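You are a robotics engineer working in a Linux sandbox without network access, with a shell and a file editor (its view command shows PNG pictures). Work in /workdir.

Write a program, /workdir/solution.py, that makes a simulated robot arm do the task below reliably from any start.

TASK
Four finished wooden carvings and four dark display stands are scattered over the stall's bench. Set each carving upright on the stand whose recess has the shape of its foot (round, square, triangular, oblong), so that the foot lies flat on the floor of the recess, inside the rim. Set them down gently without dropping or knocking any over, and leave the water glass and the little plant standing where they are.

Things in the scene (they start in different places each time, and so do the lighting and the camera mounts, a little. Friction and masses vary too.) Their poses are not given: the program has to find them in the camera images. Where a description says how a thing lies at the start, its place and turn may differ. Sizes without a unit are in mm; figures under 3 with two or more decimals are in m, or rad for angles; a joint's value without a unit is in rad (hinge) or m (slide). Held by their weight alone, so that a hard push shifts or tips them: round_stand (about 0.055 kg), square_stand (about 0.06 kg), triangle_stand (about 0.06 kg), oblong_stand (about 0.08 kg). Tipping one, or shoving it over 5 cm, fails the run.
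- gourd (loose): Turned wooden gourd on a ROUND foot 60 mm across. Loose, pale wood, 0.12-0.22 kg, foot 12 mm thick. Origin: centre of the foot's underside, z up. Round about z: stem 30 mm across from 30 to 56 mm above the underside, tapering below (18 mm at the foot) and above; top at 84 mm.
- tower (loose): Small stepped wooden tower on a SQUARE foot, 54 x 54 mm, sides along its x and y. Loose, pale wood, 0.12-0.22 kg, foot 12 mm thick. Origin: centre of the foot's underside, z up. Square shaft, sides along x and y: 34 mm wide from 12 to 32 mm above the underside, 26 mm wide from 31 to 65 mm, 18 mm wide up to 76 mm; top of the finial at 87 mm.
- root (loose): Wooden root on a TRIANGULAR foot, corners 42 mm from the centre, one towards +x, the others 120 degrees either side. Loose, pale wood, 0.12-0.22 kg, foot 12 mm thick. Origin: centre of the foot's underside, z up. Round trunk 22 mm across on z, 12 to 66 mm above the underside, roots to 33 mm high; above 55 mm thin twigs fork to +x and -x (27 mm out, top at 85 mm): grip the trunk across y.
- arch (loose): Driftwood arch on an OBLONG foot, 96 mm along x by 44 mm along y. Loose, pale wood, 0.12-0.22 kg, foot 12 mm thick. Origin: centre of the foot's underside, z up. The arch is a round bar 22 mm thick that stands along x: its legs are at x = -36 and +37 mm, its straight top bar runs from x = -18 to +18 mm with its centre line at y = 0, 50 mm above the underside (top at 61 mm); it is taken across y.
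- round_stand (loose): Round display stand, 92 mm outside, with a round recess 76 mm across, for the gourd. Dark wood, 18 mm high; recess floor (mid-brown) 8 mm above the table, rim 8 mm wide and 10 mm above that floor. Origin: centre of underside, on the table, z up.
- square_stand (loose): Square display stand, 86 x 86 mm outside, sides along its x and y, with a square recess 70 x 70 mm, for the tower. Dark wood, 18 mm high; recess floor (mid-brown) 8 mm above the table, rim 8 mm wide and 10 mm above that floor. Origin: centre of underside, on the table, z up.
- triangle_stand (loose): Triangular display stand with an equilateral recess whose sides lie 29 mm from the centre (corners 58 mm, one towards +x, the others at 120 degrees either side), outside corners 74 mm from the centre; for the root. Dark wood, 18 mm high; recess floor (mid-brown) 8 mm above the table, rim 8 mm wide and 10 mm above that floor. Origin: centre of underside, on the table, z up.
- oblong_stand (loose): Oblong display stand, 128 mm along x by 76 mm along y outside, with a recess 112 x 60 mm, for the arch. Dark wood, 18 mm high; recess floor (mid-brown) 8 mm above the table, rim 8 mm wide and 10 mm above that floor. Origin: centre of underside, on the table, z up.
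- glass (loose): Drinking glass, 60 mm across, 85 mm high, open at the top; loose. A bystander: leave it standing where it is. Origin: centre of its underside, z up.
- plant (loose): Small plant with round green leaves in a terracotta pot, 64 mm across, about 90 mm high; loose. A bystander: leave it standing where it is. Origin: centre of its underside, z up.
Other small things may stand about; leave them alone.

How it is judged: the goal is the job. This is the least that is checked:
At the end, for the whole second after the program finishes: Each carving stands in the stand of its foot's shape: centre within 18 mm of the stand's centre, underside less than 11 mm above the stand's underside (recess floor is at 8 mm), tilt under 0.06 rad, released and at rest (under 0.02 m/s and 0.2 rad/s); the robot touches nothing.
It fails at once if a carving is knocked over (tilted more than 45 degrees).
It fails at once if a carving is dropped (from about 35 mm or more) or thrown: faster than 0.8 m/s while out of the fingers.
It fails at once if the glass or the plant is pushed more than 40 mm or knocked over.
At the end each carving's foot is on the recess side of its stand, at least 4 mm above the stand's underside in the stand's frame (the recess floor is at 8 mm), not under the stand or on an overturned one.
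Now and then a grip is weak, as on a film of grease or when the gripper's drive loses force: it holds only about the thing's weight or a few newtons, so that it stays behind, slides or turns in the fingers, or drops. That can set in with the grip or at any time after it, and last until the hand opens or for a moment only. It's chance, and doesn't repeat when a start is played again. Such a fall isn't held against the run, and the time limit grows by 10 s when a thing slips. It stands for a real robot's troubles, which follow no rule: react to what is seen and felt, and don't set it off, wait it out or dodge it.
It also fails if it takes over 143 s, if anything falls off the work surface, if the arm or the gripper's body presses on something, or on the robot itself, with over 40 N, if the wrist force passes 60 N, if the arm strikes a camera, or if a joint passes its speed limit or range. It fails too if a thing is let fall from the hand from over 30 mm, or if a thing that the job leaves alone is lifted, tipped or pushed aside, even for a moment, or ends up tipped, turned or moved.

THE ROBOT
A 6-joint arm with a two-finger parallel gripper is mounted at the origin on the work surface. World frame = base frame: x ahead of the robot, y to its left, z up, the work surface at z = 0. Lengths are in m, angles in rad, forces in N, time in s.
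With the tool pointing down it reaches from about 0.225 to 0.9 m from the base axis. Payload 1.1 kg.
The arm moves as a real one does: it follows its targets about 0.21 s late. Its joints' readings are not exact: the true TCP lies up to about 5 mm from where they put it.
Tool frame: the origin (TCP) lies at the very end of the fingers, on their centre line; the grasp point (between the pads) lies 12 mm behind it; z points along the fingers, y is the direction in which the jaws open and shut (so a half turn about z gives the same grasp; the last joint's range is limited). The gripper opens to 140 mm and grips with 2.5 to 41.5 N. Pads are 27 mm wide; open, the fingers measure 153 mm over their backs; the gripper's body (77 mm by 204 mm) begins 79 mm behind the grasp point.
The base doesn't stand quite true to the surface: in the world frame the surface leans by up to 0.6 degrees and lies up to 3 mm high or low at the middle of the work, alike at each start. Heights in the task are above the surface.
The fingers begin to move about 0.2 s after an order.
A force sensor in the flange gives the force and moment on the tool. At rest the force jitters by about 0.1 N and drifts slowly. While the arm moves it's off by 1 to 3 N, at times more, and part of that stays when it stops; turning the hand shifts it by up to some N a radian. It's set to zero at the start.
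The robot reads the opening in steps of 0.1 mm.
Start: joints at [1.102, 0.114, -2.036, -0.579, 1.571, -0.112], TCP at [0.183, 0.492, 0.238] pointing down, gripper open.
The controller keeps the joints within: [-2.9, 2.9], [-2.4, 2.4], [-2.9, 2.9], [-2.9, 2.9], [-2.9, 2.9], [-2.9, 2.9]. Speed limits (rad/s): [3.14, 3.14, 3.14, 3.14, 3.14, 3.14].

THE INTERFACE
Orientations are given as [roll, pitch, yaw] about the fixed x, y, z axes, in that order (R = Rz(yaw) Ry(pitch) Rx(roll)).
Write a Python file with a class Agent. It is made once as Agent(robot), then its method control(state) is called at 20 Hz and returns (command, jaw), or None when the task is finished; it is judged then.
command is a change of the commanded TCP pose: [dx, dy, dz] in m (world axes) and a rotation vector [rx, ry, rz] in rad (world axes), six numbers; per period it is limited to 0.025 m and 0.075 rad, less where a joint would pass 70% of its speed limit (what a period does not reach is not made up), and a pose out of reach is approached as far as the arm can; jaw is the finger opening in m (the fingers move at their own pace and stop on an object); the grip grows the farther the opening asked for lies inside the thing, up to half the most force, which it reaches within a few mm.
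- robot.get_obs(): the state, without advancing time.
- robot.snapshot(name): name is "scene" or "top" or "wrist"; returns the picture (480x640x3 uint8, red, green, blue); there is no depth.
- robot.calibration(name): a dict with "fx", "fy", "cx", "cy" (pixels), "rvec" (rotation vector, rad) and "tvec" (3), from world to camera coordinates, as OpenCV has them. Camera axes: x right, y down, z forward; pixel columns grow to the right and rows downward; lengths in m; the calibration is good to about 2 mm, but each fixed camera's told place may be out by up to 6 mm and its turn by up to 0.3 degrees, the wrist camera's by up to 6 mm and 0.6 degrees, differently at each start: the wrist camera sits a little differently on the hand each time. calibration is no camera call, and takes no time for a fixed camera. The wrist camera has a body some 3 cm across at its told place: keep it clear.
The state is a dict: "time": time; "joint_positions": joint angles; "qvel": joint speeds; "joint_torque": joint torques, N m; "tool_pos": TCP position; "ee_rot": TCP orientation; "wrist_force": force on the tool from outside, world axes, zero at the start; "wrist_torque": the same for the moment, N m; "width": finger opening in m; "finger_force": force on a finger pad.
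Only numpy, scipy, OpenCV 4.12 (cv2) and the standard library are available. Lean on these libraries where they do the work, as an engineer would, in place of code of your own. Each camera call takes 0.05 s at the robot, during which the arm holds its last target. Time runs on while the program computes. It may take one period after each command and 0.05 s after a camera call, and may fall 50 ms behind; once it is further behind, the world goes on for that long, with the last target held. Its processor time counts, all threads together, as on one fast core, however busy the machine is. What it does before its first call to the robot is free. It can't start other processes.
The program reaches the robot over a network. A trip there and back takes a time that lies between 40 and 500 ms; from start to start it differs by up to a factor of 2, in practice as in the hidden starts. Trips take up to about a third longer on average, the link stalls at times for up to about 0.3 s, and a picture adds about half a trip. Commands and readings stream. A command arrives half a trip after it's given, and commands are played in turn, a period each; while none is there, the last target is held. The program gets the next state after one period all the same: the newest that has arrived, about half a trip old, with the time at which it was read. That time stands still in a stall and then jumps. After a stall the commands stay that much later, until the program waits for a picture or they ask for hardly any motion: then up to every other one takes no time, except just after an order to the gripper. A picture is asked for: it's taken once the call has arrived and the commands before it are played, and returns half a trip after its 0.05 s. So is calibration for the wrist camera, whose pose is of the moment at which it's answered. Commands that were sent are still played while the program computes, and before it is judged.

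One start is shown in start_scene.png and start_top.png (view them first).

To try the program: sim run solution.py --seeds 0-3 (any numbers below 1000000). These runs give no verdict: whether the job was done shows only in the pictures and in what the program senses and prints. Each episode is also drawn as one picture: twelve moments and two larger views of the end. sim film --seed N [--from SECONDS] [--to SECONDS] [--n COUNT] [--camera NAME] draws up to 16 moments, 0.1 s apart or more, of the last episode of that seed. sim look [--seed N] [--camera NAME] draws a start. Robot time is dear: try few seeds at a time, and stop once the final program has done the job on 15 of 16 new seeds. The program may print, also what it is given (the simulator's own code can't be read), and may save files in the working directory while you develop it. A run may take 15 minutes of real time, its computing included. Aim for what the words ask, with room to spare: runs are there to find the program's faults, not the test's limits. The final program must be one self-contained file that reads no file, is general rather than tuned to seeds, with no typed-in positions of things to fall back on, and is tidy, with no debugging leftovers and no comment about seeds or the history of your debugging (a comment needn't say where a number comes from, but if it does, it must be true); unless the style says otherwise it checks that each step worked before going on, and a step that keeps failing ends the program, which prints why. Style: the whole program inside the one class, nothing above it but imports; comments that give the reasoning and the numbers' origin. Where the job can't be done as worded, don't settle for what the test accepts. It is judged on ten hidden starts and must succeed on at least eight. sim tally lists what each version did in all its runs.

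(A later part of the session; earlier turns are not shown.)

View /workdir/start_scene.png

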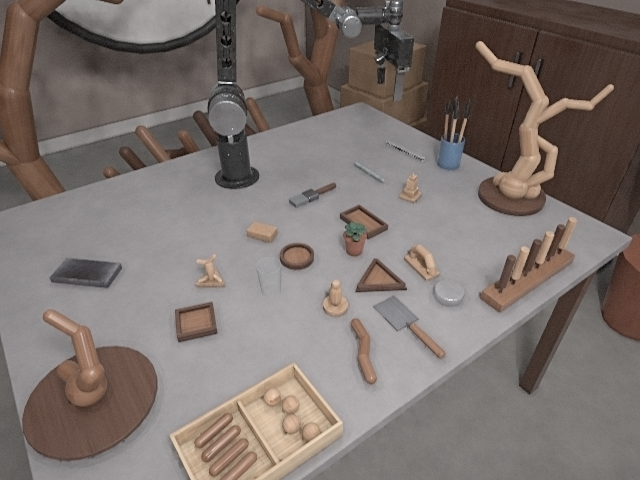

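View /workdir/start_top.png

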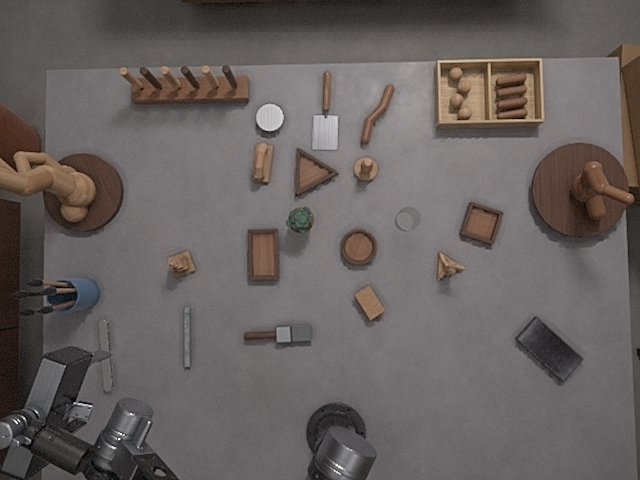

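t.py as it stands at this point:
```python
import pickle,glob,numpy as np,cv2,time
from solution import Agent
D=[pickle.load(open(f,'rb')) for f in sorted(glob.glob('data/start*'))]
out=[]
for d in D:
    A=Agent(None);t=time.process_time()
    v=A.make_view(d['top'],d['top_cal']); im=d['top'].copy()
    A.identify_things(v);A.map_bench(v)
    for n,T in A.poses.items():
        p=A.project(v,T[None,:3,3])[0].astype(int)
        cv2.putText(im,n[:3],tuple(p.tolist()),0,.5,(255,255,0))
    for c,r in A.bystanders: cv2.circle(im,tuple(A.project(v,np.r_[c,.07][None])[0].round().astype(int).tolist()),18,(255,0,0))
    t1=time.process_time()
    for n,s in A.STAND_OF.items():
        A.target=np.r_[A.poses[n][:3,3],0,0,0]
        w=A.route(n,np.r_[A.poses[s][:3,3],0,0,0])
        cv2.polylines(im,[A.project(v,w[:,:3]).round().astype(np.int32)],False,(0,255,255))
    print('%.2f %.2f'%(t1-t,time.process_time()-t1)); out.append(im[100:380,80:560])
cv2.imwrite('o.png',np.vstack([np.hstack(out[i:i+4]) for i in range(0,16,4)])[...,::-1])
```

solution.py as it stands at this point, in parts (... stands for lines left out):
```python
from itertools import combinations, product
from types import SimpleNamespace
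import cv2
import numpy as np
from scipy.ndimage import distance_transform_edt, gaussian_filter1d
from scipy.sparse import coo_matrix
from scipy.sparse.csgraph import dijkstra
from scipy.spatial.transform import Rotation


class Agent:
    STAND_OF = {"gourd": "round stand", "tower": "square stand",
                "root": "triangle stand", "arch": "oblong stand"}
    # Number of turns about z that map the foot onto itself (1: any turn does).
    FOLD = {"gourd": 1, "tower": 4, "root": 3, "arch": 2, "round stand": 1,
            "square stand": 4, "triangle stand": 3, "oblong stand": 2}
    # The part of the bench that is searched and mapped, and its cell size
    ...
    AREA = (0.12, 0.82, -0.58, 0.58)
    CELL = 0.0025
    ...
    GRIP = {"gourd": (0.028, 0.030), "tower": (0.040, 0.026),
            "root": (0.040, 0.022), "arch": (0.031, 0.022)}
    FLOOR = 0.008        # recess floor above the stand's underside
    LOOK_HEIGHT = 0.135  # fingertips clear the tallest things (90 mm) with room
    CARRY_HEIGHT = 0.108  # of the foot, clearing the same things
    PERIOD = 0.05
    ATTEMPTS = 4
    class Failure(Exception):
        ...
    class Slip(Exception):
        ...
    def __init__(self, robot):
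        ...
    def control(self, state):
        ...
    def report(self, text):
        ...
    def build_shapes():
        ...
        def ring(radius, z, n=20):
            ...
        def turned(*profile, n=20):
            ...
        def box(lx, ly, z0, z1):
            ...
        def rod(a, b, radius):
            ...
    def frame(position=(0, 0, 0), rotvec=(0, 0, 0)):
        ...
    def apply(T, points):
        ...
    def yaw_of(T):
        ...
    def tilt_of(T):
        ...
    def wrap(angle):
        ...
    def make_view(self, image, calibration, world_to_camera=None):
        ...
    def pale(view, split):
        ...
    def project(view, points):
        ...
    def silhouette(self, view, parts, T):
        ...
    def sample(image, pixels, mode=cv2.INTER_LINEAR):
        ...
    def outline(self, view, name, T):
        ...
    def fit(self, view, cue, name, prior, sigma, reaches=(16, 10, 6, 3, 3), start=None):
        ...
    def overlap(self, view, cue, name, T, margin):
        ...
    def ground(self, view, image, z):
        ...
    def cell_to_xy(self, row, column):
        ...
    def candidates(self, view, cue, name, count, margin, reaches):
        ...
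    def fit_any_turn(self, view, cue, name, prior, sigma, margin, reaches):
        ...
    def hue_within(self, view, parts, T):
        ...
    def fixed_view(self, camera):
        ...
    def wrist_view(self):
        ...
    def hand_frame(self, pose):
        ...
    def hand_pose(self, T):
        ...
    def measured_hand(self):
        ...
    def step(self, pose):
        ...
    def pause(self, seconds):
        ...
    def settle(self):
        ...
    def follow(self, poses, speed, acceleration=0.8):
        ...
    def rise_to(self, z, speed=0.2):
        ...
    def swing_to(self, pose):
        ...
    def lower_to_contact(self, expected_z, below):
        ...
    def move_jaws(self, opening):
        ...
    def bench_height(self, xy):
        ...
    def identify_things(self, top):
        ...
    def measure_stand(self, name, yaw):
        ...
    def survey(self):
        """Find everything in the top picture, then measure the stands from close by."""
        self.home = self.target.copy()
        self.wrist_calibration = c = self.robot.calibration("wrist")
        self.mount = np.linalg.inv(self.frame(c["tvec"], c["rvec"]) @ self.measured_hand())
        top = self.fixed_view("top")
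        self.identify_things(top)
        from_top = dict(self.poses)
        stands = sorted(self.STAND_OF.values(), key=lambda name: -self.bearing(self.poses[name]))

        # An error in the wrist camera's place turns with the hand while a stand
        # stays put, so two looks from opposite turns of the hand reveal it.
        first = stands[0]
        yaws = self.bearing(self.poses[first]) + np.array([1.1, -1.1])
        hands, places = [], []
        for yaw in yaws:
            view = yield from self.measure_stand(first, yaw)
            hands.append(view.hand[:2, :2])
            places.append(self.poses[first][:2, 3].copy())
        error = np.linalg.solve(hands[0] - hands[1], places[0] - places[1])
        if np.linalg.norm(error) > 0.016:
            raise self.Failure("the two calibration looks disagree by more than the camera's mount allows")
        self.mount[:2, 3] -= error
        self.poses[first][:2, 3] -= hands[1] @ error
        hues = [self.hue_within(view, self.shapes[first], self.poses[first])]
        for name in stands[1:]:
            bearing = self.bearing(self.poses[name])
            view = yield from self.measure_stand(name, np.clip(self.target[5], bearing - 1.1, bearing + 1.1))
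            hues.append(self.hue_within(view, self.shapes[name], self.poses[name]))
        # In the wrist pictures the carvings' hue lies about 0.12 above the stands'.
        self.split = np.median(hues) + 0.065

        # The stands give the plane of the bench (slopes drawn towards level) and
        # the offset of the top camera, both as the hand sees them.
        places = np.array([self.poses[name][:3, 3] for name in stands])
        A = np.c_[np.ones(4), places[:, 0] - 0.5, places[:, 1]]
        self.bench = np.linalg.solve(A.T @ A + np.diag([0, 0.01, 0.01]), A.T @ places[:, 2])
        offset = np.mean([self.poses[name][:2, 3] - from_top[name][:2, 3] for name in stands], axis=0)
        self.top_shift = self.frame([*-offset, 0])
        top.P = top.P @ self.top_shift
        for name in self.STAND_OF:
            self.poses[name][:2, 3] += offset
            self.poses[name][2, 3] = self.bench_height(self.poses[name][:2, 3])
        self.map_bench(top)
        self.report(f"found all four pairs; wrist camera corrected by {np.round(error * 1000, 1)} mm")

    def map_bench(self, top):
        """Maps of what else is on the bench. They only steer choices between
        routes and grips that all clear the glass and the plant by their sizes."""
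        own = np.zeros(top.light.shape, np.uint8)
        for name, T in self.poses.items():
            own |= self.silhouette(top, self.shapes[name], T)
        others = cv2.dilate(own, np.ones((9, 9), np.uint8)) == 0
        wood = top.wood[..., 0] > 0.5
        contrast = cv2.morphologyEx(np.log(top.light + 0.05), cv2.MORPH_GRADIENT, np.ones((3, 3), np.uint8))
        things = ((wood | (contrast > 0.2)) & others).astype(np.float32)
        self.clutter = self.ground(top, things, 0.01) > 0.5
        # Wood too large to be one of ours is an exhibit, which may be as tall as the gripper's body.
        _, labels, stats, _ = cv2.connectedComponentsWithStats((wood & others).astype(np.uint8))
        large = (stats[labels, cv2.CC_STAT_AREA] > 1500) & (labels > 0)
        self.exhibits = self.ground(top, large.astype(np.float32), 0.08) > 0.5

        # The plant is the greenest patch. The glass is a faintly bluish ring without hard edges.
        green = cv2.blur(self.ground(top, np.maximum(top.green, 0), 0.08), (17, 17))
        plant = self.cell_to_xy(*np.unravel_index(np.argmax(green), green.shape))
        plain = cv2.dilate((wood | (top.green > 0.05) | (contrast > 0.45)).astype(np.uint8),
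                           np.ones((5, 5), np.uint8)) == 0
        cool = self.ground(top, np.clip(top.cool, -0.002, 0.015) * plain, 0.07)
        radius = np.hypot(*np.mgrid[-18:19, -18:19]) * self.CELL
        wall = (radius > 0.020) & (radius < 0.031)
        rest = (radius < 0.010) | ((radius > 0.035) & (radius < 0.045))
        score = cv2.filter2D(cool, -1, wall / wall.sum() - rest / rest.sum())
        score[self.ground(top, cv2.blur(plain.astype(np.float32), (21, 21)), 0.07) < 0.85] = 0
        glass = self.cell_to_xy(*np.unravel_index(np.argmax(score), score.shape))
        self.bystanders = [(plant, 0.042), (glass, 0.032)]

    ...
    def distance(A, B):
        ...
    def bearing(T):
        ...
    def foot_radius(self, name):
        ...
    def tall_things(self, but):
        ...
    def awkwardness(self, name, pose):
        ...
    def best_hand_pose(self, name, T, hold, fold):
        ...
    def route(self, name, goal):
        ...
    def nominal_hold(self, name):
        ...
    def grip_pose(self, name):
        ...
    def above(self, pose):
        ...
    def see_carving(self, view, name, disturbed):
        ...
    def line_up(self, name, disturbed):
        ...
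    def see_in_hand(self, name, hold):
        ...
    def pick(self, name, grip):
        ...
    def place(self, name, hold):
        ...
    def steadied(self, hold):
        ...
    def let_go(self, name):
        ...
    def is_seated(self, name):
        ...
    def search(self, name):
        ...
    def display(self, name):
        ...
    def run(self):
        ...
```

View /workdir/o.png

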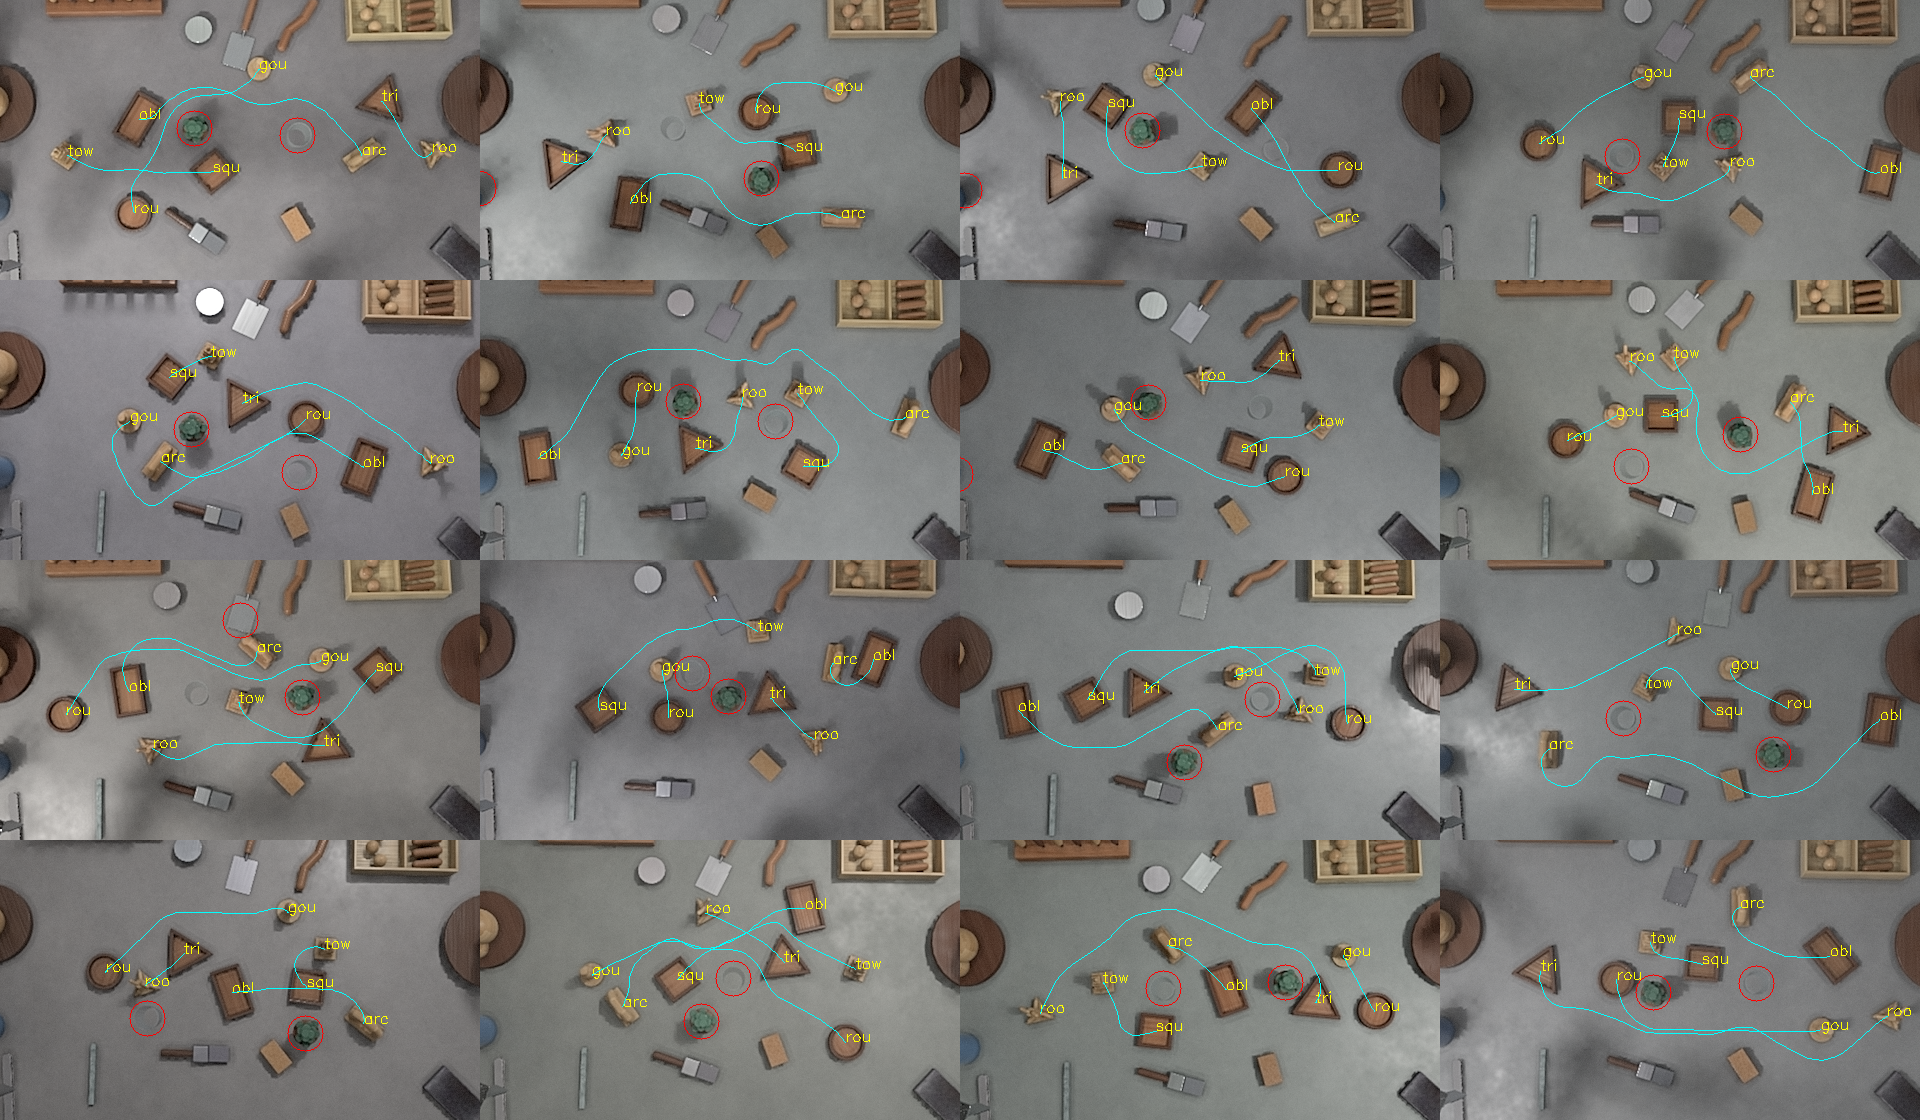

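```bash
cd /workdir; python3 - <<'E'
s=open('solution.py').read()
a=s.index("        plain = cv2.dilate("); b=s.index("        glass = self.cell_to_xy")
s=s[:a]+'''        plain = cv2.dilate((wood | (top.cool > 0.05) | (contrast > 0.45)).astype(np.uint8),
                           np.ones((5, 5), np.uint8)) == 0
        cool = self.ground(top, np.clip(top.cool, -0.005, 0.03) * plain, 0.07)
        radius = np.hypot(*np.mgrid[-18:19, -18:19]) * self.CELL
        rings = [(radius >= a) & (radius < b) for a, b in ((0, 0.012), (0.020, 0.031), (0.035, 0.045))]
        inside, wall, outside = (cv2.filter2D(cool, -1, ring / ring.sum()) for ring in rings)
        score = wall - np.maximum(inside, outside)
        score[self.ground(top, cv2.blur(plain.astype(np.float32), (21, 21)), 0.07) < 0.85] = 0
'''+s[b:]
open('solution.py','w').write(s)
E
python3 t.py | tail -1
cat > mkdev.py <<'E'
import sys
s=open('solution.py').read().replace('class Agent:','class Base:')
s+='''
import pickle,time as _t
class Agent(Base):
    def __init__(s,robot):
        super().__init__(robot); s.log=[]; s.views=[]; s.fits=[]; s.notes=[]
    def make_view(s,im,c,w=None):
        v=super().make_view(im,c,w); v.idx=len(s.views); s.views.append(dict(im=im,c=c,w=w,t=s.state['time'],st=s.state)); return v
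    def wrist_view(s):
        v=super().wrist_view(); s.views[-1].update(hand=v.hand,hidden=np.packbits(v.hidden),split=getattr(s,'split',0)); return v
    def fit(s,view,cue,name,prior,sigma,*a,**k):
        T,q=super().fit(view,cue,name,prior,sigma,*a,**k); s.fits.append((view.idx,name,prior.copy(),T.copy(),q,sigma)); return T,q
    def see_in_hand(s,name,hold):
        h=super().see_in_hand(name,hold); r=np.linalg.inv(s.nominal_hold(name))@h
        s.report('   hold %s %s q=%.2f w=%.1f f=%.1f'%(np.round(r[:3,3]*1000,1),np.round(cv2.Rodrigues(r[:3,:3])[0][:,0],3),s.fits[-1][4],s.state['width']*1000,s.state['finger_force'])) if VERBOSE else None
        return h
    def control(s,st):
        r=super().control(st); s.log.append((st,s.target.copy(),s.jaw))
        if r is None:
            f='/workdir/data/run_%d.pkl'%(_t.time_ns()//1000%10**10); print(f)
            pickle.dump(dict(log=s.log,views=s.views,fits=s.fits,poses=s.poses),open(f,'wb'))
        return r
VERBOSE=%s
'''.replace('VERBOSE=%s','VERBOSE='+sys.argv[1])
if len(sys.argv)>2: s+=open(sys.argv[2]).read()
open('dev.py','w').write(s)
E
python3 mkdev.py 1; sim run dev.py --seeds 2
```

View /workdir/o.png

```text
0.75 0.11
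seed 2: stopped at 14.03 s: the program stopped with an error, or used up its computing time (14.03 s, 0.21 s of it while the program computed)
  peaks (forces smoothed over 0.04 s; joint_speed as a share of its limit): {'wrist_N': 1.23, 'joint_speed': 0.51}
  printed:
    Traceback (most recent call last):
      File "/workdir/dev.py", line 820, in control
        r=super().control(st); s.log.append((st,s.target.copy(),s.jaw))
      File "/workdir/dev.py", line 54, in control
        command = next(self.script, None)
      File "/workdir/dev.py", line 802, in run
        yield from self.display(name)
      File "/workdir/dev.py", line 776, in display
        yield from self.search(name)
      File "/workdir/dev.py", line 759, in search
        found = self.candidates(view, self.pale(view, self.split), name, 4, 5, (12, 8, 4, 3))
      File "/workdir/dev.py", line 277, in candidates
        scores.append(cv2.matchTemplate(flat, inside / inside.sum() - around / around.sum(), cv2.TM_CCORR))
                      ~~~~~~~~~~~~~~~~~^^^^^^^^^^^^^^^^^^^^^^^^^^^^^^^^^^^^^^^^^^^^^^^^^^^^^^^^^^^^^^^^^^^
    cv2.error: OpenCV(4.12.0) /io/opencv/modules/imgproc/src/templmatch.cpp:1168: error: (-215:Assertion failed) (depth == CV_8U || depth == CV_32F) && type == _templ.type() && _img.dims() <= 2 in function 'matchTemplate'
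    
      11.2 s  found all four pairs; wrist camera corrected by [-6.9  0.5] mm
seed 2 drawn, picture: /workdir/pics/film_19_2.png
1 run
```

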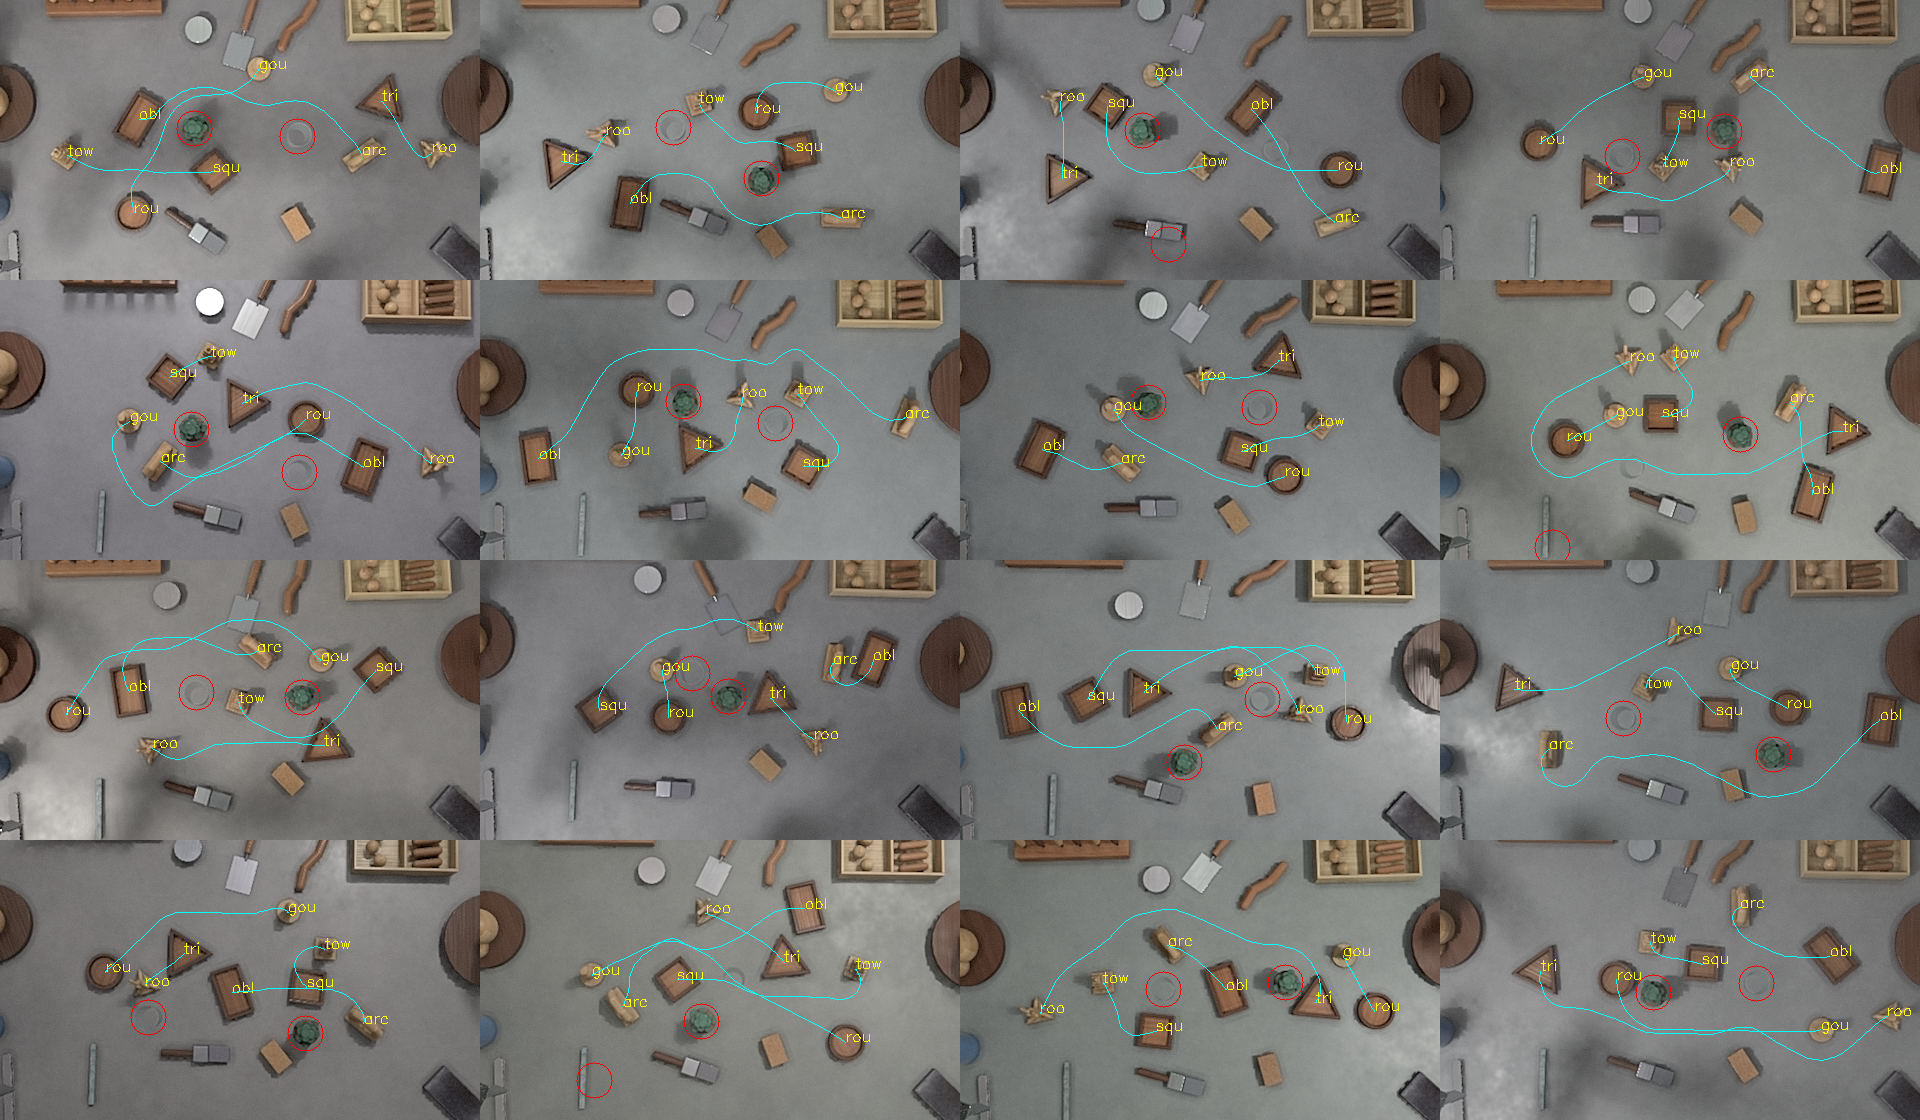

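```bash
cd /workdir; python3 - <<'E'
s=open('solution.py').read()
a=s.index("        radius = np.hypot(*np.mgrid"); b=s.index("        score[self.ground(top, cv2.blur(plain")
s=s[:a]+'''        dx, dy = np.mgrid[-18:19, -18:19] * self.CELL
        radius, sector = np.hypot(dx, dy), np.round(np.arctan2(dy, dx) * 4 / np.pi) % 8

        def mean_over(area):
            return cv2.filter2D(cool, -1, area / area.sum())

        inside = mean_over(radius < 0.012)
        rises = [mean_over((sector == k) & (np.abs(radius - 0.026) < 0.005))
                 - (inside + mean_over((sector == k) & (np.abs(radius - 0.040) < 0.005))) / 2 for k in range(8)]
        score = np.sort(rises, axis=0)[:4].mean(0)  # a ring shows all the way round
'''+s[b:]
s=s.replace("self.split = np.median(hues) + 0.065","self.split = float(np.median(hues)) + 0.065")
open('solution.py','w').write(s)
s=open('mkdev.py').read()
s=s.replace("        r=super().control(st); s.log","        try: r=super().control(st)\n        except Exception:\n            import traceback; print(traceback.format_exc()); r=None\n        s.log")
s=s.replace("    def control(s,st):","""    def fit_any_turn(s,view,cue,name,prior,sigma,margin,reaches):
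        r=super().fit_any_turn(view,cue,name,prior,sigma,margin,reaches)
        if VERBOSE and margin>3: s.report('   see %s iou %.2f q %.2f z %.1f hue %.3f split %.3f'%(name,r[0],s.fits[-1][4],1000*(r[1][2,3]-s.bench_height(r[1][:2,3])),s.hue_within(view,s.shapes[name],r[1]),s.split))
        return r
    def control(s,st):""")
open('mkdev.py','w').write(s)
E
python3 t.py | tail -1;python3 mkdev.py 1; sim run dev.py --seeds 2
```

View /workdir/o.png

```text
0.89 0.10
seed 2: ran (43.05 s, 0.72 s of it while the program computed)
  peaks (forces smoothed over 0.04 s; joint_speed as a share of its limit): {'wrist_N': 1.46, 'joint_speed': 0.51}
  printed:
      11.2 s  found all four pairs; wrist camera corrected by [-6.9  0.5] mm
      13.0 s     see root iou 0.00 q 0.00 z 0.0 hue 0.296 split 0.465
      14.2 s     see root iou 0.80 q 0.37 z 6.0 hue 0.506 split 0.465
      23.0 s     see root iou 0.95 q 0.68 z 6.4 hue 0.517 split 0.465
      25.4 s  root: it is not in the hand as it was taken
      28.3 s     see root iou 0.95 q 0.64 z 4.9 hue 0.517 split 0.465
      28.3 s     see root iou 0.64 q 0.13 z 4.9 hue 0.525 split 0.465
      28.3 s     see root iou 0.71 q 0.23 z 4.2 hue 0.598 split 0.465
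      28.3 s     see root iou 0.69 q 0.26 z 4.6 hue 0.521 split 0.465
      29.6 s     see root iou 0.96 q 0.68 z 6.5 hue 0.517 split 0.465
      32.1 s  root: it is not in the hand as it was taken
      35.1 s     see root iou 0.96 q 0.67 z 5.0 hue 0.516 split 0.465
      35.1 s     see root iou 0.65 q 0.11 z 4.8 hue 0.525 split 0.465
      35.1 s     see root iou 0.70 q 0.28 z 4.6 hue 0.521 split 0.465
      35.1 s     see root iou 0.71 q 0.23 z 4.2 hue 0.599 split 0.465
      36.3 s     see root iou 0.95 q 0.68 z 6.9 hue 0.517 split 0.465
      38.8 s  root: it is not in the hand as it was taken
      41.6 s     see root iou 0.94 q 0.66 z 5.0 hue 0.517 split 0.465
      41.6 s     see root iou 0.69 q 0.13 z 4.7 hue 0.525 split 0.465
      41.6 s     see root iou 0.71 q 0.23 z 4.2 hue 0.600 split 0.465
      41.6 s     see root iou 0.70 q 0.29 z 4.6 hue 0.520 split 0.465
    Stopped: the root is not in its stand after 4 attempts
    /workdir/data/run_1478523525.pkl
seed 2 drawn, picture: /workdir/pics/film_20_2.png
1 run
```

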